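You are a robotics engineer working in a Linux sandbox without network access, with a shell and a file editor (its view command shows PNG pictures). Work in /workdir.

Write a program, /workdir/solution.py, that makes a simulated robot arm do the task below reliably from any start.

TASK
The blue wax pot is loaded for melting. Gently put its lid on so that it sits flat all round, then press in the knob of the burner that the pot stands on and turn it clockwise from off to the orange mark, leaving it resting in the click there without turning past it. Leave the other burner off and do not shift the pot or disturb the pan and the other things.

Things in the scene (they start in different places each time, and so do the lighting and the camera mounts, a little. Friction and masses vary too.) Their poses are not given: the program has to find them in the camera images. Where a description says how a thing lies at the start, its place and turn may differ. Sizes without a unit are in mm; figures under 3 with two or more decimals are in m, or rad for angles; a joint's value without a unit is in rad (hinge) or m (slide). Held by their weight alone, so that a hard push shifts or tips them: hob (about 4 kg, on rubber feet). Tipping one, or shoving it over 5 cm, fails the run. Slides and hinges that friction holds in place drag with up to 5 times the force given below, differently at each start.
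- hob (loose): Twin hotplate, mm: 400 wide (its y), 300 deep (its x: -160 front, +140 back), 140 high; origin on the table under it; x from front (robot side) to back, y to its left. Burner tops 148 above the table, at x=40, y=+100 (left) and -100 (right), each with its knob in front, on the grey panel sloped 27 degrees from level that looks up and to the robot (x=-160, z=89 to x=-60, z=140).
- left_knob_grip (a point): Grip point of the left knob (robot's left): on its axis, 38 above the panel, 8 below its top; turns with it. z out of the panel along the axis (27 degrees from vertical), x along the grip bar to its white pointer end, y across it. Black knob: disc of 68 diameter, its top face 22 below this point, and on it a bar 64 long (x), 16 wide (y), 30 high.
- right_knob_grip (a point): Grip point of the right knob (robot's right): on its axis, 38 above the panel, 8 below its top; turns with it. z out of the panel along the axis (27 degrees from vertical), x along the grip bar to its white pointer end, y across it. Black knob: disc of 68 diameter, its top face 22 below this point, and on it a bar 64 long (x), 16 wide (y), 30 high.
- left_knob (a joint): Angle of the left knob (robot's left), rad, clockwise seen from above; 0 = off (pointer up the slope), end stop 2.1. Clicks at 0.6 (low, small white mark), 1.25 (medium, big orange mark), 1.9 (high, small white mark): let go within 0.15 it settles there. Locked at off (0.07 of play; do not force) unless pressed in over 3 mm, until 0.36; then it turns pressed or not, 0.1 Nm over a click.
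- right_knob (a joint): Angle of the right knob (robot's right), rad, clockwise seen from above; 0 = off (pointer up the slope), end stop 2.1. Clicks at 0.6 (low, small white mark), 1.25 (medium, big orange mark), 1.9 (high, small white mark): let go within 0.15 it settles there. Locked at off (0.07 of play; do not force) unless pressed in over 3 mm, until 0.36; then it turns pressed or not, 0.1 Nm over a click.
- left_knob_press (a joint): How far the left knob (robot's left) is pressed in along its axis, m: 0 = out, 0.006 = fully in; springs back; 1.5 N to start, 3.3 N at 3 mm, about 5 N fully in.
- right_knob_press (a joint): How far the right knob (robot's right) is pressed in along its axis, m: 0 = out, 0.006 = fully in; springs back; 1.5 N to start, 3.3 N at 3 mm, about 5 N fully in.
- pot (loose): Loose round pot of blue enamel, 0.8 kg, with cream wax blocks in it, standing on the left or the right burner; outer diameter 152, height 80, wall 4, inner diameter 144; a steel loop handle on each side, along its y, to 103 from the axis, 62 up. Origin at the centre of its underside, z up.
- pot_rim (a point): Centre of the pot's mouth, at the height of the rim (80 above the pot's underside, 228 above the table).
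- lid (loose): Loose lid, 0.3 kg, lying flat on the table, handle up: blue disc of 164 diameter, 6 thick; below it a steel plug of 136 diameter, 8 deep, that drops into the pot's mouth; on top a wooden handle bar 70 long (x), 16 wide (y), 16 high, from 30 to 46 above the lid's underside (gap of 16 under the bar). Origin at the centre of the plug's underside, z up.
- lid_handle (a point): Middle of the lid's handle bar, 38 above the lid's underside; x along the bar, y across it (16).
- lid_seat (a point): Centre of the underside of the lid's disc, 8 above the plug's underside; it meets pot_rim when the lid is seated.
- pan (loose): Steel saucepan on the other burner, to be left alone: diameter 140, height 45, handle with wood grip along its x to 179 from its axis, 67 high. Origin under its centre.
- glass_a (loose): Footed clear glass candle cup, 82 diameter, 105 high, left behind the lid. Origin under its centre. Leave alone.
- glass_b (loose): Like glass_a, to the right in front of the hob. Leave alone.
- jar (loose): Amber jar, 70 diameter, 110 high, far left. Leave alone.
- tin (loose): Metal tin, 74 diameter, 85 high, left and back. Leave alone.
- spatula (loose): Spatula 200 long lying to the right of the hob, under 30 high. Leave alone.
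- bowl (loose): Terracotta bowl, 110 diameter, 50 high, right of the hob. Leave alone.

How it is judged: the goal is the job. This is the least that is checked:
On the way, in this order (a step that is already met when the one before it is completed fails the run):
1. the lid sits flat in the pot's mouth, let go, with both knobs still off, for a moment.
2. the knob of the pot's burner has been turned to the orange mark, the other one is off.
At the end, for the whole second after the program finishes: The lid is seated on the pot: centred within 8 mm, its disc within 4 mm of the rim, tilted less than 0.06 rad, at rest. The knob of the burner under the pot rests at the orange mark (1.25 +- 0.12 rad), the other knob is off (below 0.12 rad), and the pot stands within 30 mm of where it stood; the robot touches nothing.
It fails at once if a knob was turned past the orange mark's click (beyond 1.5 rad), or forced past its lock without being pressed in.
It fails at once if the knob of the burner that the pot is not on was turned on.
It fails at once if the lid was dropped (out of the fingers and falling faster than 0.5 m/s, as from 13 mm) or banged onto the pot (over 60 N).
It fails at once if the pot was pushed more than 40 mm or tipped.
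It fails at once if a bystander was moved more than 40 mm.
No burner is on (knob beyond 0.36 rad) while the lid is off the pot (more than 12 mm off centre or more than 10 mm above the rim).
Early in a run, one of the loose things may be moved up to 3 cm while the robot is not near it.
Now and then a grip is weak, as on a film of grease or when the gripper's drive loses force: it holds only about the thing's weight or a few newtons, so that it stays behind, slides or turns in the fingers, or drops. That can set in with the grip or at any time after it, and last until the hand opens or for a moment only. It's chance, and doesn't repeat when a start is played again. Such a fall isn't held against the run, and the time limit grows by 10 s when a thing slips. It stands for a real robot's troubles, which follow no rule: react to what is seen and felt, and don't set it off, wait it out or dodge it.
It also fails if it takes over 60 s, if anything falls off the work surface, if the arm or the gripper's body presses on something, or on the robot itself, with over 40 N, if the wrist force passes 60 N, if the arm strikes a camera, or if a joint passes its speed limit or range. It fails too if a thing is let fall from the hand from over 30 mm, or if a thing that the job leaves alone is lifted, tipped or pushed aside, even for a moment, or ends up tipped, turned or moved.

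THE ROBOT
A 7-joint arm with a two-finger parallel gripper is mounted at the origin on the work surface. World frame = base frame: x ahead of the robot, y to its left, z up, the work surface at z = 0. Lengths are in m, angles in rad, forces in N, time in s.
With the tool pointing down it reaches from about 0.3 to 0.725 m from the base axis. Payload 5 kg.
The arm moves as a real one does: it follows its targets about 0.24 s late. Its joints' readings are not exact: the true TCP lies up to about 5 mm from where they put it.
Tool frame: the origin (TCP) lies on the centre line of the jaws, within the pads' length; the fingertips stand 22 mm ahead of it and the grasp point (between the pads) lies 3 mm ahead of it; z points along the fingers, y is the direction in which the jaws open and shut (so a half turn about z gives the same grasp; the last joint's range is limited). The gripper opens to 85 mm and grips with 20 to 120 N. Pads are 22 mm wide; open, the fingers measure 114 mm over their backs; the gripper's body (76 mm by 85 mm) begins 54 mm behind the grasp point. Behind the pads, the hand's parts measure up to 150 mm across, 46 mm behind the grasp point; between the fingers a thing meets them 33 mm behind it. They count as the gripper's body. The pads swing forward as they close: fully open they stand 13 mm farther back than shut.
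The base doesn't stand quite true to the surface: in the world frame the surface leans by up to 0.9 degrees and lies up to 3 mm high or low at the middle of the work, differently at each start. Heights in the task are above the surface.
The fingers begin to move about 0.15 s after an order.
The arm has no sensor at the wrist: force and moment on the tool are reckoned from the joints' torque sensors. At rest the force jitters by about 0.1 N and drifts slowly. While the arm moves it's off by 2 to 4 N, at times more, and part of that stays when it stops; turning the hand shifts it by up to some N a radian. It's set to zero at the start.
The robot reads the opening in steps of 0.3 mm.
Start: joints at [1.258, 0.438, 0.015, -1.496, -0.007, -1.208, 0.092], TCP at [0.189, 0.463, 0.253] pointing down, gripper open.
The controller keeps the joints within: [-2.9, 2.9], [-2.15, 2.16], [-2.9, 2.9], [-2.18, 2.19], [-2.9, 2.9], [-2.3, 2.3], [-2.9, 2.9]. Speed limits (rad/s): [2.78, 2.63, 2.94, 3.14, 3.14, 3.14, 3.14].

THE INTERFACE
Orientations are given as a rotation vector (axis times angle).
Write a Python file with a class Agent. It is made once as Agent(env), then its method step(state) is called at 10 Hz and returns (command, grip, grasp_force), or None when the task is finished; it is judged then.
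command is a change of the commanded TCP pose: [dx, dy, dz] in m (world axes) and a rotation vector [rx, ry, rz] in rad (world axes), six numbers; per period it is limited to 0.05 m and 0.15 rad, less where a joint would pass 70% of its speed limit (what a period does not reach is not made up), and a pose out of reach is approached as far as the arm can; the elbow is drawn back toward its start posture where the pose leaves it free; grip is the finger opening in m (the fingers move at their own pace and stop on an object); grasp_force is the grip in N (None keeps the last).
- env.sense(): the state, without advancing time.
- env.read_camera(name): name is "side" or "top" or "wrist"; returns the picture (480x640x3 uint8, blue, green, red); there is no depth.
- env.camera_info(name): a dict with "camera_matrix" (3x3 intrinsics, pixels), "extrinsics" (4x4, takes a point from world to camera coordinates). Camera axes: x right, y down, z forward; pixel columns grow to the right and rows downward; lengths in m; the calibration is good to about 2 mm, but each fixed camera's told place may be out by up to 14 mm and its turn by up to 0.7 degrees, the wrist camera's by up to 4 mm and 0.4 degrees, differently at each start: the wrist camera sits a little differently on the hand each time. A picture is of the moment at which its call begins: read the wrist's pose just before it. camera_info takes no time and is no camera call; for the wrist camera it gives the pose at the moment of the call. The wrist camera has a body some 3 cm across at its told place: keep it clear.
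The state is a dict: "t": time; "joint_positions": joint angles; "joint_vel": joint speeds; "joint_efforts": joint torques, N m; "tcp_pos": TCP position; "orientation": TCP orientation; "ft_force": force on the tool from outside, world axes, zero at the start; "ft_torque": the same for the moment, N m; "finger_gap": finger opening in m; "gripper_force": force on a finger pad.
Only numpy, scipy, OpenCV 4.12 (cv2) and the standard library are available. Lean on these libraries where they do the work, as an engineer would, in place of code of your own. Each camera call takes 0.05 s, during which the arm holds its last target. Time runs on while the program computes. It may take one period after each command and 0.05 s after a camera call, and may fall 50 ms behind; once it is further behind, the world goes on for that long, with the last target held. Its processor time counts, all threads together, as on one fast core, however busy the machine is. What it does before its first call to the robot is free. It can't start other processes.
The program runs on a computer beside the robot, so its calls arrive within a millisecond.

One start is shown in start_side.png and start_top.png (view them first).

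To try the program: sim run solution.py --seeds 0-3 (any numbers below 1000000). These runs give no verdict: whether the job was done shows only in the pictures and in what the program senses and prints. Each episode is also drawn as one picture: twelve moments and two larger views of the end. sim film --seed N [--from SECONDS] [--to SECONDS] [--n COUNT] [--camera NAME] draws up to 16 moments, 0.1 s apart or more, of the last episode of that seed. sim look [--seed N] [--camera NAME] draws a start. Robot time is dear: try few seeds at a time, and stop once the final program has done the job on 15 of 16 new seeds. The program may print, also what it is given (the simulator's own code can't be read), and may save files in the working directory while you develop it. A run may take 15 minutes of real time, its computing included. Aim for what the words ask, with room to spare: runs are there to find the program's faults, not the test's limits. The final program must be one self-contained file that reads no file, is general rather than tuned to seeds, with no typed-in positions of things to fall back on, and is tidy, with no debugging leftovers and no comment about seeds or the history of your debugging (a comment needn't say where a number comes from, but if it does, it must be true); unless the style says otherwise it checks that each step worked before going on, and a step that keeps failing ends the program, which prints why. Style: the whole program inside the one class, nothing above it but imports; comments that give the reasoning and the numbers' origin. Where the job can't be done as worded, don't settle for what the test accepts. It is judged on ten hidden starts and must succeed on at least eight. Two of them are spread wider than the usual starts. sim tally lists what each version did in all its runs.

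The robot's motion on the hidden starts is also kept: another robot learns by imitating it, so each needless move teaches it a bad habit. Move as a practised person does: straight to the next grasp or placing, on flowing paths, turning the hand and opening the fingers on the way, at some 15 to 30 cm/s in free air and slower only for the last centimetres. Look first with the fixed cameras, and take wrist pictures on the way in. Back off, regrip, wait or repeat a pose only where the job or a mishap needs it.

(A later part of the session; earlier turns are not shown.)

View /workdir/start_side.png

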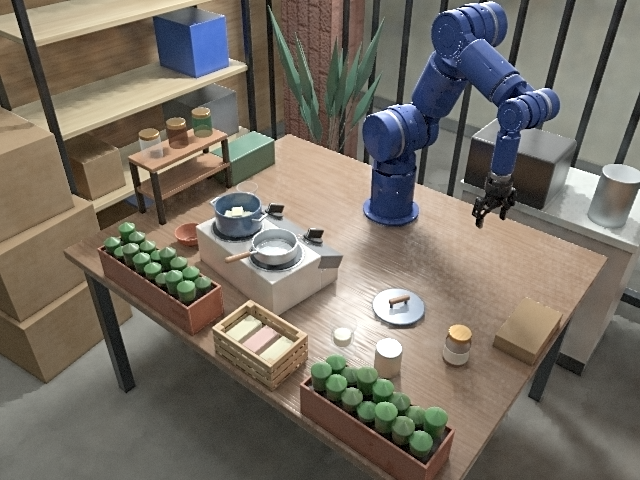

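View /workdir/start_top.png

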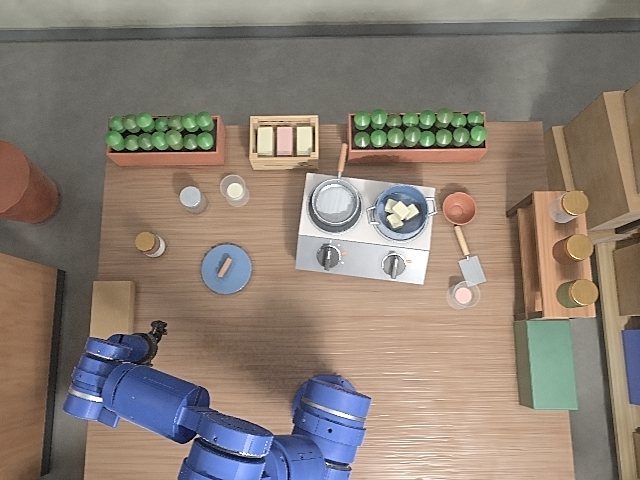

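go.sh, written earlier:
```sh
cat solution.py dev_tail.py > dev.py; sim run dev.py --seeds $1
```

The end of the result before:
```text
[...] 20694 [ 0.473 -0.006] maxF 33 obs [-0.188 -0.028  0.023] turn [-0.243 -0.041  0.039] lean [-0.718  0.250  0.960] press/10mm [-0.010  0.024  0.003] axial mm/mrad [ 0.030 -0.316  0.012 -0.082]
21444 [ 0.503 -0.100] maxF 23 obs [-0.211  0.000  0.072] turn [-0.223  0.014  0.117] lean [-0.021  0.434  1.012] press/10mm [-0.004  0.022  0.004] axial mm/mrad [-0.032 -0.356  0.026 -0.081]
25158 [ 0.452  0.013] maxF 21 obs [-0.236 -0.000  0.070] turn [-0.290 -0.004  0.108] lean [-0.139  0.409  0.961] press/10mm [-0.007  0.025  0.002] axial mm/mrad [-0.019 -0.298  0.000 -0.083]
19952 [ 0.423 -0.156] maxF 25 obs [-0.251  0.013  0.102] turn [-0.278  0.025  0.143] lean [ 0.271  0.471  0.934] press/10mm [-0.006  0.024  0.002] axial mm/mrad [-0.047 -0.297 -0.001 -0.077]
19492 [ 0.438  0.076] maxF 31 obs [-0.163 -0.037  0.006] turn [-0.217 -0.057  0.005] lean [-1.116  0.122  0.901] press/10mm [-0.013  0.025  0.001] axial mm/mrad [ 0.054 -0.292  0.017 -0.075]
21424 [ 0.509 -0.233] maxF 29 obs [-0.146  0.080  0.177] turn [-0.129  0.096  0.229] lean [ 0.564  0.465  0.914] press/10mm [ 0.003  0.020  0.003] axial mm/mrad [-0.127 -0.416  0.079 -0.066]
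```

```bash
cd /workdir && cat -n solution.py | sed -n 1,430p
```

```bash
cd /workdir && cat -n solution.py | sed -n 431,900p; cat dev_tail.py go.sh kt.py t5.py
```

```text
     1	from types import SimpleNamespace
     2	
     3	import cv2
     4	import numpy as np
     5	from scipy.interpolate import BSpline
     6	from scipy.ndimage import gaussian_filter1d
     7	from scipy.optimize import least_squares
     8	from scipy.spatial.transform import Rotation as Rot
     9	
    10	
    11	class Agent:
    12	    """Puts the lid on the wax pot, then turns that burner's knob to the orange mark.
    13	
    14	    The top camera gives the layout to about 2 cm. The lid's plug has only 4 mm of play in
    15	    the pot, so lid, rim and knob are each measured again by the wrist camera on the way in.
    16	    Its errors, and those of the joint readings, are nearly the same for the lid in the hand
    17	    and the rim just below it, and so cancel. Touch ends the seating and the press.
    18	
    19	    The job is one generator that yields a command per period. Lengths are in m. The lid's
    20	    place is the centre of its disc's top face, the knob's is where its axis meets the panel.
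    21	    """
    22	
    23	    UP = np.array([0.0, 0.0, 1.0])
    24	
    25	    # Sizes from the task. The lid and pot show as polygons in the wrist pictures, with a
    26	    # mean radius 0.5 mm under the stated one.
    27	    LID_RADIUS, POT_RADIUS = 0.0815, 0.0755
    28	    LID_TOP = 0.014                     # plug 8 + disc 6
    29	    DISC, PLUG = 0.006, 0.008
    30	    RIM_HEIGHT = 0.228
    31	    SLOPE = np.arctan2(0.051, 0.100)    # the panel rises 51 mm over 100 mm
    32	    ORANGE = 1.25
    33	    MARKS = (ORANGE, 0.0, 0.6, 1.9)     # orange first: it guides the search for the white ones
    34	    MARK_RADIUS = 0.0465                # triangulated from wrist pictures
    35	
    36	    # In the wrist picture the hand stays below this line (column, row) at openings to 50 mm.
    37	    HAND_LINE = np.array([(0, 400), (130, 345), (170, 285), (410, 285), (440, 345), (640, 420)])
    38	
    39	    OPENING = 0.038         # 11 mm clear on each side of either 16 mm bar
    40	    LID_GRIP = 20.0         # ample for 3 N; the pads push forward the harder they squeeze
    41	    KNOB_GRIP = 30.0        # 22 mm pads then pass 0.66 Nm, over 5 times the click's 0.1 Nm
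    42	    GRASP_HEIGHT = 0.029    # TCP over the lid's disc: the tips must not drag on it as they open
    43	    CARRY_GAP = 0.036       # plug over the rim: clears it and lets the camera see past the lid
    44	    # Square to the panel the elbow folds to its limit and the wrist is almost straight.
    45	    # Leaning along the bar, toward the vertical, avoids both and keeps the pads flat on it.
    46	    LEAN = 0.25
    47	    KNOB_TOUCH = 0.0358     # TCP over the marks as the tips meet the disc, as found by touch
    48	
    49	    SPEED, ACCEL = 0.27, 0.55
    50	    TURN_STEP = 0.14        # rad per period, under the interface's 0.15
    51	    TRIES = 4
    52	
    53	    def __init__(self, env):
    54	        self.env = env
    55	        self.state = None
    56	        self.pos = self.rot = None          # the commanded TCP pose
    57	        self.opening, self.squeeze = self.OPENING, self.LID_GRIP
    58	        self.camera_shift = np.zeros(3)     # told minus true wrist camera place, tool axes
    59	        self.lag = 0.0                      # half the wrist camera's exposure time, s
    60	        self.level = None                   # the surface's normal, from the lid lying on it
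    61	        self.hob = self.hob_yaw = None
    62	        self.lid = self.lid_rot = None      # lid_rot: x along the handle, z out of the disc
    63	        self.lid_locked = False
    64	        self.held = self.held_normal = None  # the lid's place and normal in the tool frame
    65	        self.pot, self.rim_rays, self.carry_yaw = None, [], 0.0
    66	        self.knob, self.knob_yaw, self.mark_rays = None, None, []
    67	        self.job = self.run()
    68	
    69	    def step(self, state):
    70	        self.state = state
    71	        try:
    72	            command = next(self.job, None)
    73	        except RuntimeError as reason:
    74	            print(f"Stopped at {state['t']:.1f} s: {reason}")
    75	            return None
    76	        return None if command is None else (command, self.opening, self.squeeze)
    77	
    78	    # ------------------------------------------------------------------ the job
    79	
    80	    def run(self):
    81	        self.pos, self.rot = self.tcp().copy(), self.tool()
    82	        self.survey()
    83	        for _ in range(self.TRIES):
    84	            if (yield from self.put_lid_on()):
    85	                break
    86	        else:
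    87	            raise RuntimeError("the lid could not be seated, so the burner stays off")
    88	        angle = 0.0
    89	        for _ in range(self.TRIES):
    90	            angle = yield from self.turn_knob(angle)
    91	            # In the click the knob settles on the mark; 0.08 allows for the measurement.
    92	            if abs(angle - self.ORANGE) < 0.08:
    93	                print(f"Done: lid seated, knob seen at {angle:.2f} rad")
    94	                return
    95	            print(f"The knob is at {angle:.2f} rad, not at the orange mark")
    96	            yield from self.reach_knob(angle, self.see_knob)
    97	        raise RuntimeError("the knob would not stay at the orange mark")
    98	
    99	    def survey(self):
   100	        """Finds hob, pot and lid from above, and calibrates the wrist camera."""
   101	        top = self.look("top")
   102	        self.calibrate_wrist(self.look("wrist"))
   103	        self.find_hob(top)
   104	        blue = np.clip((top.blue - 0.09) / 0.05, -1, 1)
   105	        burners = [self.on_hob(0.04, y, self.RIM_HEIGHT) for y in (0.1, -0.1)]
   106	        self.pot, score = max((self.find_rim(top, blue, b) for b in burners), key=lambda f: f[1])
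   107	        if score < 0.3:
   108	            raise RuntimeError("no blue pot is seen on either burner")
   109	        side = np.sign((self.pot - self.hob) @ self.yaw(self.hob_yaw).apply([0, 1, 0]))
   110	        self.knob, self.knob_yaw = self.on_hob(-0.11, 0.1 * side, 0.1145), self.hob_yaw
   111	        if not self.find_lid(top, anywhere=False):
   112	            raise RuntimeError("the lid is not seen on the table")
   113	
   114	    def put_lid_on(self):
   115	        """One try at the lid. On success the hand has flown on and stands at the knob."""
   116	        if not (yield from self.pick_lid()):
   117	            return False
   118	        for _ in range(self.TRIES):
   119	            if not (yield from self.carry_lid()):
   120	                yield from self.recover_lid()
   121	                return False
   122	            if not self.rim_rays:
   123	                print("The pot's rim was not seen on the way in")
   124	            elif (yield from self.seat_lid()):
   125	                break
   126	        else:
   127	            raise RuntimeError("the lid's plug does not find the pot's mouth")
   128	        self.see_held_lid(self.look("wrist"))
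   129	        yield from self.release()
   130	
   131	        # The flight to the knob shows the whole lid, lying free, before it shows the knob.
   132	        errors = []
   133	
   134	        def watch():
   135	            view = self.look("wrist")
   136	            if len(errors) < 5 and self.track_lid(view):
   137	                errors.append(self.seating_error())
   138	            self.see_knob(view)
   139	            return len(errors) == 5 and np.median(errors) > 1
   140	
   141	        # The fingers first rise clear of the handle, sliding back along it.
   142	        off = self.rot.apply([-0.45, 0, -1])
   143	        if (yield from self.reach_knob(0.0, watch, [self.pos + 0.02 * off, self.pos + 0.045 * off])):
   144	            if errors and np.median(errors) <= 1:
   145	                return True
   146	        print("The lid is not seen to sit flat on the pot")
   147	        yield from self.recover_lid()
   148	        return False
   149	
   150	    def seating_error(self):
   151	        """The lid's worst error as a share of what a seated lid may show (1 is the limit).
   152	
   153	        A seated lid is at most 4 mm off centre. With its plug caught on the rim it is further
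   154	        off, at least 4 mm high at its centre and tilted by 8/150 rad.
   155	        """
   156	        offset = self.lid - self.pot - self.DISC * self.UP
   157	        tilt = np.arccos(min(1.0, self.lid_rot.apply(self.UP) @ self.level))
   158	        return max(np.hypot(*offset[:2]) / 0.0065, offset[2] / 0.0035, -offset[2] / 0.006, tilt / 0.04)
   159	
   160	    def pick_lid(self):
   161	        """Flies to the lid's handle, correcting from wrist pictures, and grips it."""
   162	        self.opening, self.squeeze = self.OPENING, self.LID_GRIP
   163	        self.lid_locked = False
   164	        start, sightings = self.pos, []
   165	        # Of the two grasps, take the one nearer the yaws that the hand has now and needs next.
   166	        wanted = self.rot.apply([1, 0, 0]) + 0.6 * self.yaw(self.hob_yaw).apply([1, 0, 0])
   167	        if self.lid_rot.apply([1, 0, 0]) @ wanted < 0:
   168	            self.lid_rot = self.lid_rot * self.yaw(np.pi)
   169	
   170	        def route():
   171	            # The last part is along the lid's normal: inside its outline nothing else stands.
   172	            normal = self.lid_rot.apply(self.UP)
   173	            grasp = self.lid + self.GRASP_HEIGHT * normal
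   174	            rise = np.clip((start - grasp) @ normal, 0.0, 0.17)
   175	            points = [grasp + rise * normal, grasp + 0.4 * rise * normal, grasp]
   176	            if np.hypot(*(start - grasp)[:2]) > 0.06:
   177	                points[0][2] = max(points[0][2], grasp[2] + 0.15, start[2] - 0.06)
   178	            return points, self.facing(self.lid_rot)
   179	
   180	        def watch():
   181	            view = self.look("wrist")
   182	            if not (self.lid_locked and self.track_lid(view)):
   183	                self.lid_locked = self.find_lid(view, self.lid[2] > 0.03, near=self.lid)
   184	            if self.lid_locked:
   185	                self.see_handle(view)
   186	                sightings.append((self.lid[2], view.velocity[2], self.lid_rot.apply(self.UP)))
   187	            return not self.lid_locked and np.linalg.norm(self.pos - self.lid) < 0.07
   188	
   189	        if not (yield from self.follow(route, watch)):
   190	            print("The lid is not where it was seen")
   191	            yield from self.recover_lid()
   192	            return False
   193	        yield from self.settle(0.007)
   194	        watch()
   195	        self.calibrate_lag(sightings)
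   196	        if self.level is None:
   197	            self.level = np.mean([normal for *_, normal in sightings[-4:]], axis=0)
   198	            self.level /= np.linalg.norm(self.level)
   199	        # As they bite, the pads push about 1 mm forward: the hand is already easing up by then.
   200	        if not (yield from self.close(0.0015 * self.UP)):
   201	            print("The fingers have no firm hold of the lid's handle")
   202	            yield from self.release()
   203	            return False
   204	        self.hold_lid(self.tcp(), self.tool())
   205	        return True
   206	
   207	    def carry_lid(self):
   208	        """Carries the lid to just over the pot, measuring both. False if the lid is lost."""
   209	        start, self.rim_rays = self.pos, []
   210	        first_pot = self.pot
   211	        way = (self.pot - start) * [1, 1, 0]
   212	        distance = np.linalg.norm(way)
   213	        height = self.seat_pose()[0][2] + self.PLUG + self.CARRY_GAP
   214	
   215	        def at(point, z):
   216	            return np.r_[point[:2], z]
   217	
   218	        if distance > 0.15:
   219	            # Straight up until the plug has cleared the tallest thing on the table (110 mm),
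   220	            # then sideways only as far as the hob leaves room, until it has cleared the pot.
   221	            way /= distance
   222	            # The camera sees most of the rim when the pot comes in 70 degrees to its right.
   223	            self.carry_yaw = np.clip(np.arctan2(way[1], way[0]) + 1.22, -0.5, 0.9)
   224	            room = self.room_beside_hob(start, way)
   225	            rise = max(height - 0.01 - start[2], 0.02)
   226	            lead = [start + min(0.09, rise / 3) * self.UP, start + min(0.16, rise * 2 / 3) * self.UP,
   227	                    at(start + room * way, start[2] + rise), at(start + (room + 0.06) * way, height)]
   228	        else:
   229	            # From here the lid hides the rim: swing out to the left and come in again.
   230	            self.carry_yaw = self.hob_yaw
   231	            out = self.pot + self.yaw(self.carry_yaw).apply([-0.05, 0.13, 0])
   232	            lead = [at(start, height), at(start, height + 0.01), at(out, height), at(out, height)]
   233	
   234	        def route():
   235	            seat, rot = self.seat_pose()
   236	            return lead + [at(seat, height), seat + (self.PLUG + 0.007) * self.UP], rot
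   237	
   238	        def watch():
   239	            view = self.look("wrist")
   240	            self.see_held_lid(view)
   241	            self.see_rim(view)
   242	            return self.state["finger_gap"] < 0.010
   243	
   244	        arrived = yield from self.follow(route, watch, end_speed=0.03, brake=0.17, turn_from=0.1)
   245	        # The top camera's error is much the same at the knob as at the pot.
   246	        if not self.mark_rays and np.linalg.norm(self.pot - first_pot) < 0.025:
   247	            self.knob = self.knob + self.pot - first_pot
   248	        return arrived
   249	
   250	    def room_beside_hob(self, start, way):
   251	        """How far the lid can go along `way` and keep 35 mm from the hob's outline."""
   252	        steps = np.arange(0, 0.15, 0.005)
   253	        local = self.yaw(self.hob_yaw).inv().apply(start + steps[:, None] * way - self.hob)
   254	        outside = np.maximum(abs(local[:, :2] + [0.01, 0]) - [0.15, 0.2], 0)
   255	        blocked = np.linalg.norm(outside, axis=1) < self.LID_RADIUS + 0.035
   256	        return steps[blocked.argmax() if blocked.any() else -1]
   257	
   258	    def seat_pose(self):
   259	        """The TCP pose that puts the lid, as it now lies in the fingers, flat on the rim."""
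   260	        rot = self.facing(self.yaw(self.carry_yaw))
   261	        rot = self.swing(rot.apply(self.held_normal), self.level) * rot
   262	        return self.pot + self.DISC * self.UP - rot.apply(self.held), rot
   263	
   264	    def seat_lid(self):
   265	        """Lowers the lid until the pot takes its weight. False if it stops on the rim."""
   266	        free_force = []
   267	        for _ in range(50):
   268	            seat, rot = self.seat_pose()
   269	            miss = self.tcp() - seat
   270	            if miss[2] > self.PLUG + 0.003 or not free_force:
   271	                free_force.append(self.state["ft_force"][2])
   272	                self.see_held_lid(self.look("wrist"))
   273	            if self.state["finger_gap"] < 0.010:
   274	                return True     # it slid out over the mouth; the look at it afterwards decides
   275	            # The lid weighs 3 N and the force wavers by about 1 N at this speed. Where the seat
   276	            # is expected, a first light touch is enough.
   277	            touch = 2.0 if miss[2] < 0.002 else 4.0
   278	            if self.state["ft_force"][2] - np.median(free_force[-3:]) > touch or miss[2] < -0.003:
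   279	                break
   280	            # The arm trails its target by a few mm: the plug enters only once it is centred.
   281	            z = self.pos[2] - np.clip(self.pos[2] - seat[2] - 0.0025, 0.0005, 0.0025)
   282	            if np.hypot(*miss[:2]) > 0.0022 and miss[2] > self.PLUG:
   283	                z = max(z, min(self.pos[2], seat[2] + self.PLUG + 0.002))
   284	            yield self.go(np.r_[seat[:2], z], rot)
   285	        proud = miss[2]
   286	        if proud > self.PLUG / 2:
   287	            print(f"The lid stopped {proud * 1000:.0f} mm above its seat")
   288	        else:
   289	            self.opening = self.OPENING
   290	        yield self.go(np.r_[self.pos[:2], self.tcp()[2] + 0.001], self.rot)
   291	        return proud <= self.PLUG / 2
   292	
   293	    def recover_lid(self):
   294	        """Finds a lid that has slipped or is not where it should be, from ever further off."""
   295	        print("Looking for the lid again")
   296	        self.opening = self.OPENING
   297	        here = self.pos
   298	        stop = here + [0, 0, 0.01]
   299	        over = np.r_[here[:2], max(here[2] + 0.06, 0.36)]
   300	        # Drawn in toward the base and off to the side, the arm hides nothing from above.
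   301	        back = np.r_[self.yaw(1.1).apply([0.42, 0, 0])[:2], over[2]]
   302	        for points in ([stop], [over], [over, back]):
   303	            yield from self.follow(lambda: (points, self.rot))
   304	            yield from self.settle(0.01)
   305	            for camera in ("wrist", "top"):
   306	                if self.find_lid(self.look(camera), anywhere=True):
   307	                    if camera == "top" or np.hypot(*(self.lid - self.pos)[:2]) > 0.06:
   308	                        yield from self.hover_over_lid()
   309	                    return
   310	        raise RuntimeError("the lid is not seen lying handle up anywhere")
   311	
   312	    def hover_over_lid(self):
   313	        """Goes over the lid above everything else, and takes its height and tilt from there."""
   314	        if not 0.25 < np.hypot(*self.lid[:2]) < 0.76:
   315	            raise RuntimeError("the lid lies out of reach")
   316	        z = max(0.33, self.lid[2] + 0.12)
   317	        points = [np.r_[self.pos[:2], z], np.r_[self.lid[:2], z], np.r_[self.lid[:2], z - 0.01]]
   318	        yield from self.follow(lambda: (points, self.facing(self.yaw(self.hob_yaw))))
   319	        yield from self.settle(0.01)
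   320	        self.find_lid(self.look("wrist"), anywhere=True)
   321	
   322	    def knob_pose(self, angle, height):
   323	        """TCP on the knob's axis, `height` over the panel, the jaws across the bar at `angle`."""
   324	        panel = self.panel(self.knob_yaw)
   325	        bar = panel * self.yaw(-angle) * Rot.from_euler("y", self.LEAN)
   326	        return self.knob + height * panel.apply(self.UP), self.facing(bar)
   327	
   328	    def reach_knob(self, angle, watch, via=()):
   329	        """Brings the open fingers down either side of the knob's bar, 4 mm short of its disc."""
   330	        def route():
   331	            pos, rot = self.knob_pose(angle, self.KNOB_TOUCH + 0.004)
   332	            out = -rot.apply(self.UP)
   333	            lead = [*via, pos + 0.14 * out, pos + 0.06 * out] if via else []
   334	            return lead + [pos], rot
   335	
   336	        def guarded():
   337	            blind = len(self.mark_rays) < 2 and np.linalg.norm(self.pos - self.knob) < 0.08
   338	            if blind:
   339	                raise RuntimeError("the knob's marks are not seen")
   340	            return watch()
   341	
   342	        return (yield from self.follow(route, guarded, end_speed=0.025, turn_from=0.1))
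   343	
   344	    def turn_knob(self, angle):
   345	        """Grips, presses and turns the knob from `angle`; returns the angle it is left at."""
   346	        # The tips go 2 mm into the knob's travel before they close. Resting on the disc, they
   347	        # keep it pressed even if the pads lose their hold.
   348	        height = self.KNOB_TOUCH - 0.002
   349	        axis = self.panel(self.knob_yaw).apply(self.UP)
   350	        free_force = []
   351	        for _ in range(20):
   352	            above = (self.tcp() - self.knob) @ axis
   353	            if above > self.KNOB_TOUCH + 0.002 or not free_force:
   354	                free_force.append(self.state["ft_force"])
   355	            rest = np.median(free_force[-3:], axis=0)
   356	            if above < height + 0.002 or (self.state["ft_force"] - rest) @ axis > 7:
   357	                break
   358	            yield self.go(*self.knob_pose(angle, max(height, (self.pos - self.knob) @ axis - 0.003)))
   359	        if above > self.KNOB_TOUCH + 0.005:
   360	            print("The fingers met something above the knob's disc")
   361	            return (yield from self.leave_knob(angle))
   362	        self.squeeze = self.KNOB_GRIP
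   363	        if not (yield from self.close()):
   364	            print("The fingers have no firm hold of the knob")
   365	            return (yield from self.leave_knob(angle))
   366	
   367	        def feel():
   368	            """The push along the axis. Gives way to side forces beyond the reading's 5 N drift."""
   369	            force = self.state["ft_force"] - rest
   370	            side = force - (force @ axis) * axis
   371	            self.knob = self.knob + 0.000015 * side * max(0, 1 - 5 / (np.linalg.norm(side) + 1e-9))
   372	            return force @ axis
   373	
   374	        # The spring gives at most 5 N, so 7 N means the inner stop. That is hard (40 N a mm)
   375	        # and the arm answers 0.2 s late, so the last of the travel goes at 3.5 mm/s.
   376	        height = (self.pos - self.knob) @ axis - 0.0012
   377	        while feel() < 7:
   378	            if height < self.KNOB_TOUCH - 0.012:
   379	                print("The knob's inner stop was not felt")
   380	                return (yield from self.leave_knob(angle))
   381	            height -= 0.00035
   382	            yield self.go(*self.knob_pose(angle, height))
   383	        print('STOP',(self.tcp() - self.knob) @ axis)
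   384	        # Ease 1.4 mm off the stop, which leaves 1.6 mm more than the lock needs. The shoulder
   385	        # sticks as it reverses, and would wedge the hand against the stop if the turn began first.
   386	        height = pressed = (self.tcp() - self.knob) @ axis + 0.0014
   387	        for i in range(9):
   388	            if feel() < 7 and i > 0:
   389	                break
   390	            yield self.go(*self.knob_pose(angle, height + 0.0004))
   391	
   392	        target, pace = angle, 0.0
   393	        for _ in range(70):
   394	            push = feel()
   395	            bar = self.panel(self.knob_yaw).inv().apply(self.tool().apply([1, 0, 0]))
   396	            turned = -np.arctan2(bar[1], bar[0])
   397	            if target == self.ORANGE and abs(turned - self.ORANGE) < 0.03:
   398	                break
   399	            locked = turned < 0.32      # the lock ends at 0.36, and the arm answers 0.2 s late
   400	            if locked:
   401	                height = pressed + np.clip(0.00006 * (push - 8), 0, 0.001)
   402	            else:                       # let the knob come out under the fingers
   403	                height = min(height + 0.0012, pressed + 0.005)
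   404	            # The arm strays less from the axis when slow: so near the stop, and when it binds.
   405	            left = self.ORANGE - target
   406	            bind = np.linalg.norm(self.state["ft_force"] - rest)
   407	            pace = min(pace + 0.012, 0.02 + 0.3 * abs(left),
   408	                       (0.045 if locked else 0.09) * np.clip((40 - bind) / 20, 0.1, 1))
   409	            target = self.ORANGE if abs(left) < pace else target + pace * np.sign(left)
   410	            yield self.go(*self.knob_pose(target, height))
   411	        return (yield from self.leave_knob(self.ORANGE))
   412	
   413	    def leave_knob(self, angle):
   414	        """Lets go, draws back clear of the bar, and reads the pointer on the way."""
   415	        yield from self.release()
   416	        pos, rot = self.knob_pose(angle, self.KNOB_TOUCH)
   417	        yield from self.follow(lambda: ([pos - 0.055 * rot.apply(self.UP)], rot))
   418	        yield from self.settle(0.012)
   419	        view = self.look("wrist")
   420	        self.see_knob(view)
   421	        return self.read_pointer(view)
   422	
   423	    # ------------------------------------------------------------------ moving
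   424	
   425	    def tcp(self):
   426	        return np.asarray(self.state["tcp_pos"])
   427	
   428	    def tool(self):
   429	        return Rot.from_rotvec(self.state["orientation"])
   430
```

```text
   431	    @staticmethod
   432	    def yaw(angle):
   433	        return Rot.from_euler("z", angle)
   434	
   435	    @staticmethod
   436	    def facing(frame):
   437	        """The tool orientation that points against a frame's z axis and shares its x axis."""
   438	        return frame * Rot.from_euler("x", np.pi)
   439	
   440	    @staticmethod
   441	    def swing(source, target):
   442	        return Rot.align_vectors([target], [source])[0]
   443	
   444	    def panel(self, yaw):
   445	        return self.yaw(yaw) * Rot.from_euler("y", -self.SLOPE)
   446	
   447	    def on_hob(self, x, y, z):
   448	        return self.hob + self.yaw(self.hob_yaw).apply([x, y, z])
   449	
   450	    def go(self, pos, rot):
   451	        """The command toward a pose, cut to the interface's limits so that none of it is lost."""
   452	        move, turn = pos - self.pos, (rot * self.rot.inv()).as_rotvec()
   453	        move = move * min(1, 0.049 / (np.linalg.norm(move) + 1e-9))
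   454	        turn = turn * min(1, 0.149 / (np.linalg.norm(turn) + 1e-9))
   455	        self.pos, self.rot = self.pos + move, Rot.from_rotvec(turn) * self.rot
   456	        return np.r_[move, turn]
   457	
   458	    def follow(self, route, watch=None, end_speed=0.01, brake=ACCEL, turn_from=0.0):
   459	        """Moves along a smooth curve whose end may be corrected on the way.
   460	
   461	        route() gives the curve's control points after the start, and the final orientation,
   462	        which is reached by three quarters of the way. watch() is called each period, takes
   463	        a picture, and returns true to break off. Returns whether the end was reached.
   464	        """
   465	        start, start_rot = self.pos, self.rot
   466	        period = 0.15 if watch else 0.1     # a picture lengthens the period by 0.05 s
   467	        u = np.linspace(0, 1, 120)
   468	        share = speed = 0.0
   469	        while True:
   470	            if watch and watch():
   471	                return False
   472	            points, rot = route()
   473	            points = np.vstack([start, points])
   474	            degree = min(2, len(points) - 1)
   475	            knots = np.r_[[0] * degree, np.linspace(0, 1, len(points) - degree + 1), [1] * degree]
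   476	            curve = BSpline(knots, points, degree)(u)
   477	            legs = np.diff(curve, axis=0)
   478	            lengths = np.linalg.norm(legs, axis=1) + 1e-9
   479	            arc = np.r_[0, np.cumsum(lengths)]
   480	            turn = (rot * start_rot.inv()).as_rotvec()
   481	
   482	            # Speed limits along the curve: cruise, bends, the end, and braking ahead of each.
   483	            bend = np.linalg.norm(np.diff(legs / lengths[:, None], axis=0), axis=1) / lengths[1:]
   484	            limit = np.r_[self.SPEED, np.sqrt(self.ACCEL / (bend + 1e-6)).clip(0.05), end_speed]
   485	            ahead = arc - share * arc[-1]
   486	            loss = brake * period
   487	            allowed = np.sqrt(limit ** 2 + 2 * brake * ahead.clip(0) + loss ** 2) - loss / 2
   488	            speed = min(speed + self.ACCEL * period, allowed[ahead >= 0].min(initial=self.SPEED))
   489	            span = 0.75 - turn_from
   490	            if share < 0.75:
   491	                pace = self.TURN_STEP / (np.linalg.norm(turn) + 1e-9) * span * arc[-1]
   492	                speed = min(speed, pace / period)
   493	            share = min(1.0, share + speed * period / arc[-1])
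   494	
   495	            pos = np.array([np.interp(share * arc[-1], arc, c) for c in curve.T])
   496	            turned = np.clip((share - turn_from) / span, 0, 1)
   497	            yield self.go(pos, Rot.from_rotvec(turned * turn) * start_rot)
   498	            # Free motion reads under 15 N, the lid's weight and the drift included.
   499	            if np.linalg.norm(self.state["ft_force"]) > 30 and np.linalg.norm(self.tcp() - start) > 0.01:
   500	                yield self.go(self.tcp(), self.tool())
   501	                raise RuntimeError("the hand has run into something")
   502	            if share == 1 and np.allclose(self.pos, pos) and (self.rot * rot.inv()).magnitude() < 1e-3:
   503	                return True
   504	
   505	    def settle(self, tolerance):
   506	        """Lets the trailing arm come within `tolerance` of its target."""
   507	        for _ in range(12):
   508	            if np.linalg.norm(self.tcp() - self.pos) < tolerance:
   509	                return
   510	            yield np.zeros(6)
   511	        # The controller has cut a command short: take up the lost part.
   512	        pos, rot = self.pos, self.rot
   513	        self.pos, self.rot = self.tcp().copy(), self.tool()
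   514	        yield from self.follow(lambda: ([pos], rot))
   515	
   516	    def close(self, ease=0.0):
   517	        """Shuts the fingers, moving by `ease` a period; true once they press on a 16 mm bar."""
   518	        self.opening = 0.0
   519	        for i in range(9):
   520	            yield self.go(self.pos + ease * (i < 4), self.rot)
   521	            if self.state["gripper_force"] > 0.7 * self.squeeze and self.state["finger_gap"] < 0.019:
   522	                return self.state["finger_gap"] > 0.012
   523	        return False
   524	
   525	    def release(self):
   526	        self.opening = self.OPENING
   527	        for _ in range(10):
   528	            yield np.zeros(6)
   529	            if self.state["finger_gap"] > 0.020:
   530	                return
   531	        raise RuntimeError("the fingers do not open")
   532	
   533	    # ------------------------------------------------------------------ camera geometry
   534	
   535	    def look(self, camera):
   536	        before, info = self.env.sense(), self.env.camera_info(camera)
   537	        picture = self.env.read_camera(camera)
   538	        return self.make_view(camera, picture, info, before, self.env.sense())
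   539	
   540	    def make_view(self, camera, picture, info, before, after):
   541	        """A picture with its projection. `blue` is about 0.2 on enamel, 0 on grey, -0.2 on wood."""
   542	        pose = np.array(info["extrinsics"], float)[:3]
   543	        tcp, tool = np.array(before["tcp_pos"]), Rot.from_rotvec(before["orientation"])
   544	        elapsed = max(after["t"] - before["t"], 0.05)
   545	        velocity = (after["tcp_pos"] - tcp) / elapsed
   546	        blur = 0.0
   547	        if camera == "wrist":
   548	            # Take the hand's pose at the middle of the exposure, and the camera's true place.
   549	            spin = (Rot.from_rotvec(after["orientation"]) * tool.inv()).as_rotvec() / elapsed
   550	            undo, earlier = Rot.from_rotvec(self.lag * spin), tcp - self.lag * velocity
   551	            pose[:, 3] += pose[:, :3] @ (tcp - undo.apply(earlier) + tool.apply(self.camera_shift))
   552	            pose[:, :3] = pose[:, :3] @ undo.as_matrix()
   553	            tcp, tool = earlier, undo.inv() * tool
   554	            blur = 2 * self.lag * np.linalg.norm(velocity) * 387 / 0.2      # pixels, at 0.2 m
   555	        bgr = picture.astype(np.float32)
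   556	        chroma = bgr[..., 0] - bgr[..., 2]
   557	        return SimpleNamespace(
   558	            bgr=bgr, chroma=chroma, blue=chroma / (bgr[..., 0] + bgr[..., 2] + 16),
   559	            matrix=np.asarray(info["camera_matrix"]) @ pose, eye=-pose[:, :3].T @ pose[:, 3],
   560	            wrist=camera == "wrist", tcp=tcp, tool=tool, velocity=velocity, blur=blur,
   561	            gap=before["finger_gap"])
   562	
   563	    @staticmethod
   564	    def project(view, points):
   565	        pixels = points @ view.matrix[:, :3].T + view.matrix[:, 3]
   566	        return pixels[..., :2] / np.maximum(pixels[..., 2:], 1e-3)
   567	
   568	    @staticmethod
   569	    def sample(layer, pixels):
   570	        return cv2.remap(layer, pixels.astype(np.float32), None, cv2.INTER_LINEAR)
   571	
   572	    @staticmethod
   573	    def rays(view, pixels):
   574	        """One row per pixel: the ray's origin and its unit direction."""
   575	        ways = np.c_[pixels, np.ones(len(pixels))] @ np.linalg.inv(view.matrix[:, :3]).T
   576	        return np.c_[np.tile(view.eye, (len(ways), 1)), ways / np.linalg.norm(ways, axis=1)[:, None]]
   577	
   578	    @staticmethod
   579	    def meet(rays, point, normal):
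   580	        """Where rays meet the plane through `point`."""
   581	        depth = (point - rays[:, :3]) @ normal / (rays[:, 3:] @ normal)
   582	        return rays[:, :3] + depth[:, None] * rays[:, 3:]
   583	
   584	    def in_sight(self, view, pixels):
   585	        column, row = pixels[..., 0], pixels[..., 1]
   586	        bottom = np.interp(column, *self.HAND_LINE.T) if view.wrist else 474
   587	        return (column > 6) & (column < 634) & (row > 6) & (row < bottom)
   588	
   589	    def grid(self, centre, frame, half, cell):
   590	        """World points of a square raster in a frame's xy plane; columns run along its x."""
   591	        count = int(round(half / cell))
   592	        y, x = np.mgrid[-count:count + 1, -count:count + 1] * cell
   593	        axes = frame.as_matrix()
   594	        return centre + x[..., None] * axes[:, 0] + y[..., None] * axes[:, 1]
   595	
   596	    def blue_edges(self, view, points, along, reach):
   597	        """Rays through the edges, up to `reach` pixels from `points`, where the blueness falls.
   598	
   599	        Seen from above, the bluer side is on the left of `along`. Also returns which points
   600	        have such an edge.
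   601	        """
   602	        pixels = self.project(view, points)
   603	        tangent = self.project(view, points + 0.001 * along) - pixels
   604	        outward = tangent[:, ::-1] * [-1, 1] / (np.linalg.norm(tangent, axis=1)[:, None] + 1e-9)
   605	        width = max(1.0, view.blur / 3)     # smoothing in pixels: finds the middle of a smear
   606	        offsets = np.arange(-reach - 5, reach + 5.1, 0.25)
   607	        profile = self.sample(view.chroma, pixels[:, None] + offsets[:, None] * outward[:, None])
   608	        fall = -4 * gaussian_filter1d(profile, 4 * width, axis=1, order=1, mode="nearest")[:, 20:-20]
   609	        edges = pixels + offsets[20 + fall.argmax(1), None] * outward
   610	        found = (fall.max(1) * width > 4) & self.in_sight(view, edges)  # a step of some 15 levels
   611	        return self.rays(view, edges), found
   612	
   613	    def outline(self, view, centre, normal, radius, reach):
   614	        """Edge rays of a blue disc or rim: all of them, which are found, and where the wall shows."""
   615	        angles = np.linspace(0, 2 * np.pi, 96, endpoint=False)
   616	        outward = self.swing(self.UP, normal).apply(np.c_[np.cos(angles), np.sin(angles), 0 * angles])
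   617	        points = centre + radius * outward
   618	        rays, found = self.blue_edges(view, points, np.cross(normal, outward), reach)
   619	        return rays, found, ((view.eye - points) * outward).sum(1) > 0
   620	
   621	    def fit_circle(self, rays, centre, normal, radius, tilt_spread):
   622	        """Centre and normal of a circle of known radius, and which rays pass within 1.5 px of it."""
   623	        axes = self.swing(self.UP, normal).as_matrix()
   624	        pixel = np.linalg.norm(rays[:, :3] - centre, axis=1) / 390
   625	
   626	        def unpack(x):
   627	            tilted = axes @ [x[3], x[4], 1]
   628	            return centre + x[:3], tilted / np.linalg.norm(tilted)
   629	
   630	        def residuals(x):
   631	            place, up = unpack(x)
   632	            misses = (np.linalg.norm(self.meet(rays, place, up) - place, axis=1) - radius) / pixel
   633	            # arcsinh plays down stray edges, and leaves the two priors their full weight.
   634	            return np.r_[np.arcsinh(misses), x[3:] / tilt_spread, x[2] / 0.02]
   635	
   636	        fit = least_squares(residuals, np.zeros(5), max_nfev=15, x_scale=[0.001] * 3 + [0.01] * 2)
   637	        return *unpack(fit.x), abs(fit.fun[:-3]) < np.arcsinh(1.5)
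   638	
   639	    def calibrate_wrist(self, view):
   640	        """Finds the wrist camera's offset (up to 4 mm) from the outline of the open pads."""
   641	        y, tip = view.gap / 2, 0.008     # as fitted to wrist pictures; the tips' corners are round
   642	        lines = []
   643	        for side in (-1, 1):
   644	            lines += [([0.007, side * y, tip], [-0.007, side * y, tip], 10),
   645	                      ([-0.011, side * y, tip - 0.004], [-0.011, side * y, tip - 0.016], 12),
   646	                      ([0.009, side * (y + 0.001), tip], [0.009, side * (y + 0.005), tip], 6)]
   647	        points = view.tcp + view.tool.apply(np.vstack([np.linspace(*line) for line in lines]))
   648	        along = view.tool.apply(np.vstack([[np.subtract(b, a)] * n for a, b, n in lines]))
   649	        tangent = self.project(view, points + 0.01 * along) - self.project(view, points)
   650	        tangent /= np.linalg.norm(tangent, axis=1)[:, None]
   651	        smooth = cv2.GaussianBlur(np.log(view.bgr + 20), (0, 0), 0.8)
   652	        slope_x, slope_y = cv2.Sobel(smooth, -1, 1, 0), cv2.Sobel(smooth, -1, 0, 1)
   653	        best = np.zeros(3)
   654	        for cell, n in ((0.0007, 7), (0.0002, 4)):
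   655	            shifts = best + cell * np.mgrid[-n:n + 1, -n:n + 1, -n:n + 1].reshape(3, -1).T
   656	            pixels = self.project(view, points + view.tool.apply(shifts)[:, None])
   657	            across = (self.sample(slope_x, pixels) * tangent[:, 1, None]
   658	                      - self.sample(slope_y, pixels) * tangent[:, 0, None])
   659	            best = shifts[np.sqrt(np.linalg.norm(across, axis=2)).mean(1).argmax()]
   660	        self.camera_shift = best
   661	
   662	    def calibrate_lag(self, sightings):
   663	        """Finds the exposure's lag from the lid's height as seen descending fast and nearly still.
   664	
   665	        In dim light the picture is smeared over the last 20 ms or so, and shows the hand some
   666	        2 mm behind where it is: half the plug's play.
   667	        """
   668	        if len(sightings) >= 2:
   669	            (fast_height, fast, _), (slow_height, slow, _) = sightings[-2:]
   670	            if slow - fast > 0.1:
   671	                self.lag = np.clip(self.lag + (slow_height - fast_height) / (slow - fast), 0, 0.02)
   672	
   673	    # ------------------------------------------------------------------ finding things
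   674	
   675	    def find_hob(self, view):
   676	        """Matches the hob's grey 300 x 400 mm outline against the wooden table."""
   677	        cell, level = 0.008, Rot.identity()
   678	        points = self.grid(np.array([0.5, 0, 0.135]), level, 0.64, cell)    # all the arm's reach
   679	        grey = np.clip((self.sample(view.blue, self.project(view, points)) + 0.09) / 0.05, -1, 1)
   680	        best = (-np.inf,)
   681	        for yaw in np.arange(-0.8, 0.81, 0.05):
< truncated lines 252-306 >
...nd height and the joints' errors add up to about 12 mm.
   737	        if good.sum() >= least and good.mean() > 0.6 and abs(centre[2] - self.RIM_HEIGHT) < 0.016:
   738	            self.pot = centre
   739	            self.rim_rays = self.rim_rays[-5:] + [rays]
   740	
   741	    def find_lid(self, view, anywhere, near=None):
   742	        """Searches for a wooden bar on a blue disc: flat on the table, or at any height and tilt."""
   743	        size = 31 if view.wrist else 9      # half of this is over half the bar's width in pixels
   744	        small = cv2.resize(view.blue, None, fx=0.5, fy=0.5, interpolation=cv2.INTER_AREA)
   745	        around = cv2.morphologyEx(small, cv2.MORPH_CLOSE, np.ones((size, size)))
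   746	        holes = ((around > 0.05) & (small < -0.07)).astype(np.uint8)
   747	        count, labels, stats, middles = cv2.connectedComponentsWithStats(holes)
   748	        heights = np.arange(self.LID_TOP - 0.008, 0.27, 0.012) if anywhere else [self.LID_TOP]
   749	        leans = np.mgrid[-3:4, -3:4].reshape(2, -1).T * 0.17 if anywhere else np.zeros((1, 2))
   750	        if not view.wrist:      # from so far off, small steps in height or tilt do not show
   751	            heights, leans = heights[::4], leans[::2]
   752	        tilts = Rot.from_rotvec(np.c_[leans, np.zeros(len(leans))])
   753	        normals = tilts.apply(self.UP)
   754	        angles = np.linspace(0, 2 * np.pi, 24, endpoint=False)
   755	        circle = np.c_[np.cos(angles), np.sin(angles), 0 * angles]
   756	        spokes = np.einsum("tij,aj->tai", tilts.as_matrix(), circle)
   757	        best = (0.0,)
   758	        for label in 1 + np.argsort(-stats[1:, cv2.CC_STAT_AREA])[:4 if view.wrist else 20]:
   759	            ray = self.rays(view, 2 * middles[[label]] + 0.5)
   760	            bars = np.vstack([self.meet(ray, (z + 0.028) * self.UP, self.UP) for z in heights])
   761	            centres = (bars[:, None] - 0.028 * normals).reshape(-1, 3)
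   762	            rings = np.tile(spokes, (len(bars), 1, 1))
   763	            pixels = [self.project(view, centres[:, None] + r * rings) for r in (0.052, 0.075, 0.089)]
   764	            middle, inside, outside = (self.sample(view.blue, p) for p in pixels)
   765	            seen = self.in_sight(view, pixels[2])
   766	            scores = (np.clip(np.minimum(middle, inside) / 0.08, -1, 1) * seen
   767	                      * (0.5 + 0.5 * np.clip((inside - outside) / 0.15, 0, 1))).sum(1)
   768	            scores /= np.maximum(seen.sum(1), 15)
   769	            # The bar's top shows 1120 mm2, and up to as much again of its sides.
   770	            area = 4 * stats[label, cv2.CC_STAT_AREA] * (
   771	                np.linalg.norm(bars - view.eye, axis=1) / (387 if view.wrist else 529)) ** 2
   772	            scores *= np.repeat((area > 0.0004) & (area < 0.0032), len(normals))
   773	            if near is not None:    # 30 mm that it may have been moved, and the top camera's error
   774	                scores *= np.linalg.norm(centres - near, axis=1) < 0.08
   775	            k = scores.argmax()
   776	            if scores[k] > best[0]:
   777	                best = (scores[k], centres[k], normals[k % len(normals)])
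   778	        if best[0] < 0.6:
   779	            return False
   780	        before = self.lid, self.lid_rot
   781	        frame = Rot.identity() if self.lid_rot is None else self.lid_rot
   782	        self.lid, self.lid_rot = best[1], self.swing(frame.apply(self.UP), best[2]) * frame
   783	        if view.wrist and not self.track_lid(view, (20, 12, 7, 3)):
   784	            self.lid, self.lid_rot = before
   785	            return False
   786	        self.see_handle(view)
   787	        return True
   788	
   789	    def track_lid(self, view, reaches=(14, 7, 3)):
   790	        """Fits the disc's outline near the lid's last pose; true if enough of it is seen."""
   791	        centre, normal = self.lid, self.lid_rot.apply(self.UP)
   792	        for reach in reaches:
   793	            rays, found, wall = self.outline(view, centre, normal, self.LID_RADIUS, reach)
   794	            rays[wall, :3] += (self.DISC - 0.001) * normal  # there the lower edge is the outline
   795	            if found.sum() < 32:    # a third of the way round
   796	                return False
   797	            centre, normal, good = self.fit_circle(rays[found], centre, normal, self.LID_RADIUS, 0.05)
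   798	        if good.sum() < 32 or good.mean() < 0.75:
   799	            return False
   800	        self.lid = centre
   801	        self.lid_rot = self.swing(self.lid_rot.apply(self.UP), normal) * self.lid_rot
   802	        return True
   803	
   804	    def see_handle(self, view):
   805	        """Turns the lid's frame to its handle, the long wood-coloured patch over its middle."""
   806	        points = self.grid(self.lid + 0.028 * self.lid_rot.apply(self.UP), self.lid_rot, 0.045, 0.001)
   807	        pixels = self.project(view, points)
   808	        inside = np.hypot(*np.mgrid[-45:46, -45:46]) < 45
   809	        wood = ((self.sample(view.blue, pixels) < -0.05) & inside).astype(np.uint8)
   810	        count, labels, stats, _ = cv2.connectedComponentsWithStats(wood)
   811	        if count > 1:
   812	            bar = labels == 1 + stats[1:, cv2.CC_STAT_AREA].argmax()
   813	            if bar.sum() > 500 and self.in_sight(view, pixels[bar]).mean() > 0.7:
   814	                m = cv2.moments(bar.astype(np.uint8))
   815	                self.lid_rot = self.lid_rot * self.yaw(np.arctan2(2 * m["mu11"], m["mu20"] - m["mu02"]) / 2)
   816	
   817	    def hold_lid(self, tcp, tool):
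   818	        self.held = tool.inv().apply(self.lid - tcp)
   819	        self.held_normal = (tool.inv() * self.lid_rot).apply(self.UP)
   820	
   821	    def see_held_lid(self, view):
   822	        """Measures the lid in the fingers, so that the placing makes up for any slide or tilt."""
   823	        self.lid = view.tcp + view.tool.apply(self.held)
   824	        normal = view.tool.apply(self.held_normal)
   825	        self.lid_rot = self.swing(-view.tool.apply(self.UP), normal) * self.facing(view.tool)
   826	        if self.track_lid(view, (7, 3)) or self.track_lid(view, (26, 14, 7, 3)):
   827	            self.hold_lid(view.tcp, view.tool)
   828	
   829	    def mark_place(self, knob, yaw, angle):
   830	        spokes = np.stack([np.cos(angle), -np.sin(angle), 0 * np.asarray(angle)], -1)
   831	        return knob + self.panel(yaw).apply(self.MARK_RADIUS * spokes)
   832	
   833	    def find_mark(self, view, near, orange):
   834	        """The centre of the orange mark (14 x 9 mm) or of a white one (25 to 40 mm2) by `near`."""
   835	        cell = 0.001 if orange else 0.0005
   836	        half, within, areas = (0.07, 0.055, (70, 190)) if orange else (0.012, 0.004, (12, 60))
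   837	        points = self.grid(near, self.panel(self.knob_yaw), half, cell)
   838	        pixels = self.project(view, points)
   839	        layer = -self.sample(view.chroma, pixels) if orange else self.sample(view.bgr, pixels).min(2)
   840	        size = 19 if orange else 17     # wider than the mark, narrower than wood or glare
   841	        peaks = cv2.morphologyEx(layer, cv2.MORPH_TOPHAT, np.ones((size, size)))
   842	        close = np.linalg.norm(points - near, axis=2) < within
   843	        level = max(22 if orange else 10, 0.4 * peaks[close].max())
   844	        count, labels, stats, _ = cv2.connectedComponentsWithStats((peaks > level).astype(np.uint8))
   845	        marks = []
   846	        for label in range(1, count):
   847	            width, height, area = stats[label, 2:] * [cell, cell, cell * cell] * [1e3, 1e3, 1e6]
   848	            if areas[0] < area < areas[1] and max(width, height) < (19 if orange else 13):
   849	                blob = labels == label
   850	                if self.in_sight(view, pixels[blob]).all():
   851	                    marks.append(points[blob].mean(0))
   852	        mark = min(marks, key=lambda m: np.linalg.norm(m - near), default=None)
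   853	        return mark if mark is not None and np.linalg.norm(mark - near) < within else None
   854	
   855	    def see_knob(self, view=None):
   856	        """Places the knob by the marks round it; its own glossy black is a poor guide."""
   857	        view = view or self.look("wrist")
   858	        expected = self.mark_place(self.knob, self.knob_yaw, np.array(self.MARKS))
   859	        orange = self.find_mark(view, expected[0], True)
   860	        if orange is None:
   861	            return
   862	        shift = orange - expected[0]
   863	        marks = [orange] + [self.find_mark(view, place + shift, False) for place in expected[1:]]
   864	        angles = [angle for angle, mark in zip(self.MARKS, marks) if mark is not None]
   865	        # Away from its expected place, an orange patch counts only with white marks beside it.
   866	        if len(angles) < 2 and np.linalg.norm(shift) > 0.02:
   867	            return
   868	        pixels = self.project(view, np.array([mark for mark in marks if mark is not None]))
   869	        self.mark_rays = self.mark_rays[-4:] + [np.c_[self.rays(view, pixels), angles]]
   870	        rays = np.vstack(self.mark_rays)
   871	        height = self.pot[2] - self.RIM_HEIGHT + 0.1145     # the rim's measured height helps
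   872	
   873	        def residuals(x):
   874	            misses = np.cross(self.mark_place(x[:3], x[3], rays[:, 6]) - rays[:, :3], rays[:, 3:6])
   875	            return np.r_[misses.ravel() / 0.0006, (x[2] - height) / 0.003, (x[3] - self.hob_yaw) / 0.015]
   876	
   877	        fit = least_squares(residuals, np.r_[self.knob + shift, self.knob_yaw], loss="soft_l1",
   878	                            x_scale=[0.001] * 3 + [0.01], max_nfev=15)
   879	        self.knob, self.knob_yaw = fit.x[:3], fit.x[3]
   880	
   881	    def read_pointer(self, view):
   882	        """The knob's angle, from the white stripe (4 mm wide) on its bar's top, 46 mm up."""
   883	        panel = self.panel(self.knob_yaw)
   884	        grey = view.bgr.min(2)
   885	        angles = np.arange(-0.2, 2.2, 0.01)
   886	        along = panel.apply(np.c_[np.cos(angles), -np.sin(angles), 0 * angles])
   887	        across = np.cross(panel.apply(self.UP), along)
   888	        line = self.knob + 0.046 * panel.apply(self.UP) + np.linspace(0.005, 0.029, 16)[:, None, None] * along
   889	        offsets = np.arange(-14, 15) * 0.0005
   890	        bands = np.array([self.sample(grey, self.project(view, line + o * across)) for o in offsets])
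   891	        # The stripe's middle against both its flanks, trying up to 3 mm of error sideways.
   892	        stripe = gaussian_filter1d(bands, 2, axis=0)
   893	        contrast = (stripe[8:-8] - np.maximum(stripe[:-16], stripe[16:])).mean(1).max(0)
   894	        if contrast.max() < 8:
   895	            raise RuntimeError("the knob's pointer is not seen")
   896	        near_best = contrast > 0.9 * contrast.max()
   897	        return float(np.median(angles[near_best]))

import os as _os, glob as _gl, pickle as _pk, time as _tm, sys as _sys
_Base=Agent
class Agent(_Base):
    def __init__(s,env):
        super().__init__(env); s.log=[];s.pics=[];s.est=[];s.id=None
    def where(s):
        g=s.job;n=[]
        while g is not None and getattr(g,'gi_frame',None): n.append(g.gi_code.co_name);g=g.gi_yieldfrom
        n=[x for x in n if x not in('run','put_lid_on','follow')]
        return '/'.join(x[:5] for x in n)
    def make_view(s,c,p,i,st,af):
        if s.id is None: s.id='%04d'%(abs(np.linalg.inv(i['extrinsics'])[0,3])*1e5%1e5)
        s.pics.append((s.log[-1][0] if s.log else '',c,p,i,st,af)); return super().make_view(c,p,i,st,af)
    def seating_error(s):
        e=super().seating_error();s.se.append(np.r_[(s.lid-s.pot)*1e3,np.arccos(s.lid_rot.apply(s.UP)[2])*1e3].round(1).tolist());return e
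    se=[]
    def step(s,st):
        t=_tm.process_time()
        try: r=super().step(st)
        except Exception:
            import traceback;traceback.print_exc(file=_sys.stdout);r=None
        s.log.append((s.where(),st,s.pos.copy(),s.rot.as_rotvec()))
        s.est.append(dict(cpu=_tm.process_time()-t,**{k:getattr(s,k) for k in('lid','lid_rot','held','held_normal','pot','knob','knob_yaw','hob','hob_yaw','lid_locked','camera_shift','lag')},nr=[len(x) for x in s.rim_rays],nm=[len(x) for x in s.mark_rays]))
        if np.linalg.norm(st['ft_force'])>45: print('HIGH',s.id,st['t'],s.where());_pk.dump((s.log,[],s.est),open('/workdir/d/r%s.pkl'%s.id,'wb'))
        if r is None:
            print('id',s.id,'t %.1f lag %.1f'%(st['t'],s.lag*1e3),'seat',s.se[-3:],'rim',max([e['nr'] for e in s.est],key=sum))
            pk={}
            for w,q,_,_ in s.log: pk[w]=max(pk.get(w,0),int(np.linalg.norm(q['ft_force'])))
            print('F',{k:v for k,v in pk.items() if v>12})
            _pk.dump((s.log,[],s.est),open('/workdir/d/r%s.pkl'%s.id,'wb'))
            [_os.remove(f) for f in _gl.glob('/workdir/d/r%s.p[0-9]'%s.id)]
            for k in range(0,len(s.pics),50): _pk.dump(s.pics[k:k+50],open('/workdir/d/r%s.p%d'%(s.id,k//50),'wb'))
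        return r
cat solution.py dev_tail.py > dev.py; sim run dev.py --seeds $1
import ld,sys,numpy as np
from scipy.spatial.transform import Rotation as R
np.set_printoptions(precision=1,suppress=True,linewidth=200,floatmode='fixed',sign=' ')
for id in sys.argv[1:]:
    log,_,est=ld.load(id);k0=None;print(id)
    for (w,s,p,r),e in zip(log,est):
        if w.startswith('turn_') and 'leave' not in w:
            K=R.from_euler('z',e['knob_yaw'])*R.from_euler('y',-.4716);b=K.inv().apply(R.from_rotvec(s['orientation']).apply([1,0,0]))
            k0=e['knob'] if k0 is None else k0
            x=K.inv().apply(s['tcp_pos']-k0)*1e3
            if x[2]<36: print('%.2f %5.2f'%(s['t'],-np.arctan2(b[1],b[0])),'at',x,'cmd',K.inv().apply(p-k0)*1e3,'F',K.inv().apply(s['ft_force']),'q',' '.join('%.3f'%q for q in s['joint_positions']),'g%.0f'%s['gripper_force'])
import ld,numpy as np,ik
from scipy.spatial.transform import Rotation as R
np.set_printoptions(precision=3,suppress=True,linewidth=200,floatmode='fixed',sign=' ')
for id in '20660 22199 23060 20972 21078 17594 19803 20694 21444 25158 19952 19492 21424'.split():
    log,_,est=ld.load(id);T=[(l,e) for l,e in zip(log,est) if l[0]=='turn_']
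    K=R.from_euler('z',T[-1][1]['knob_yaw'])*R.from_euler('y',-.4716);n=K.apply([0,0,1])
    th=np.array([-np.arctan2(*K.inv().apply(R.from_rotvec(l[1]['orientation']).apply([1,0,0]))[1::-1]) for l,e in T])
    i=np.where(th<.01)[0][-1];j=np.argmax(th>.33);q=T[i][0][1]['joint_positions'];J=np.linalg.pinv(ik.fk(q)[2])
    print(id,T[i][1]['knob'][:2],'maxF %2.0f'%max(l[1]['ft_force']@n for l,e in T),'obs',((T[j][0][1]['joint_positions']-q)/th[j])[[0,1,3]],'turn',(J@np.r_[0,0,0,-n])[[0,1,3]],'lean',(J@np.r_[0,0,0,K.apply([0,1,0])])[[0,1,3]],'press/10mm',(J@np.r_[-n*.01,0,0,0])[[0,1,3]],'axial mm/mrad',(n@ik.fk(q)[2][:3])[[0,1,3,5]])
```

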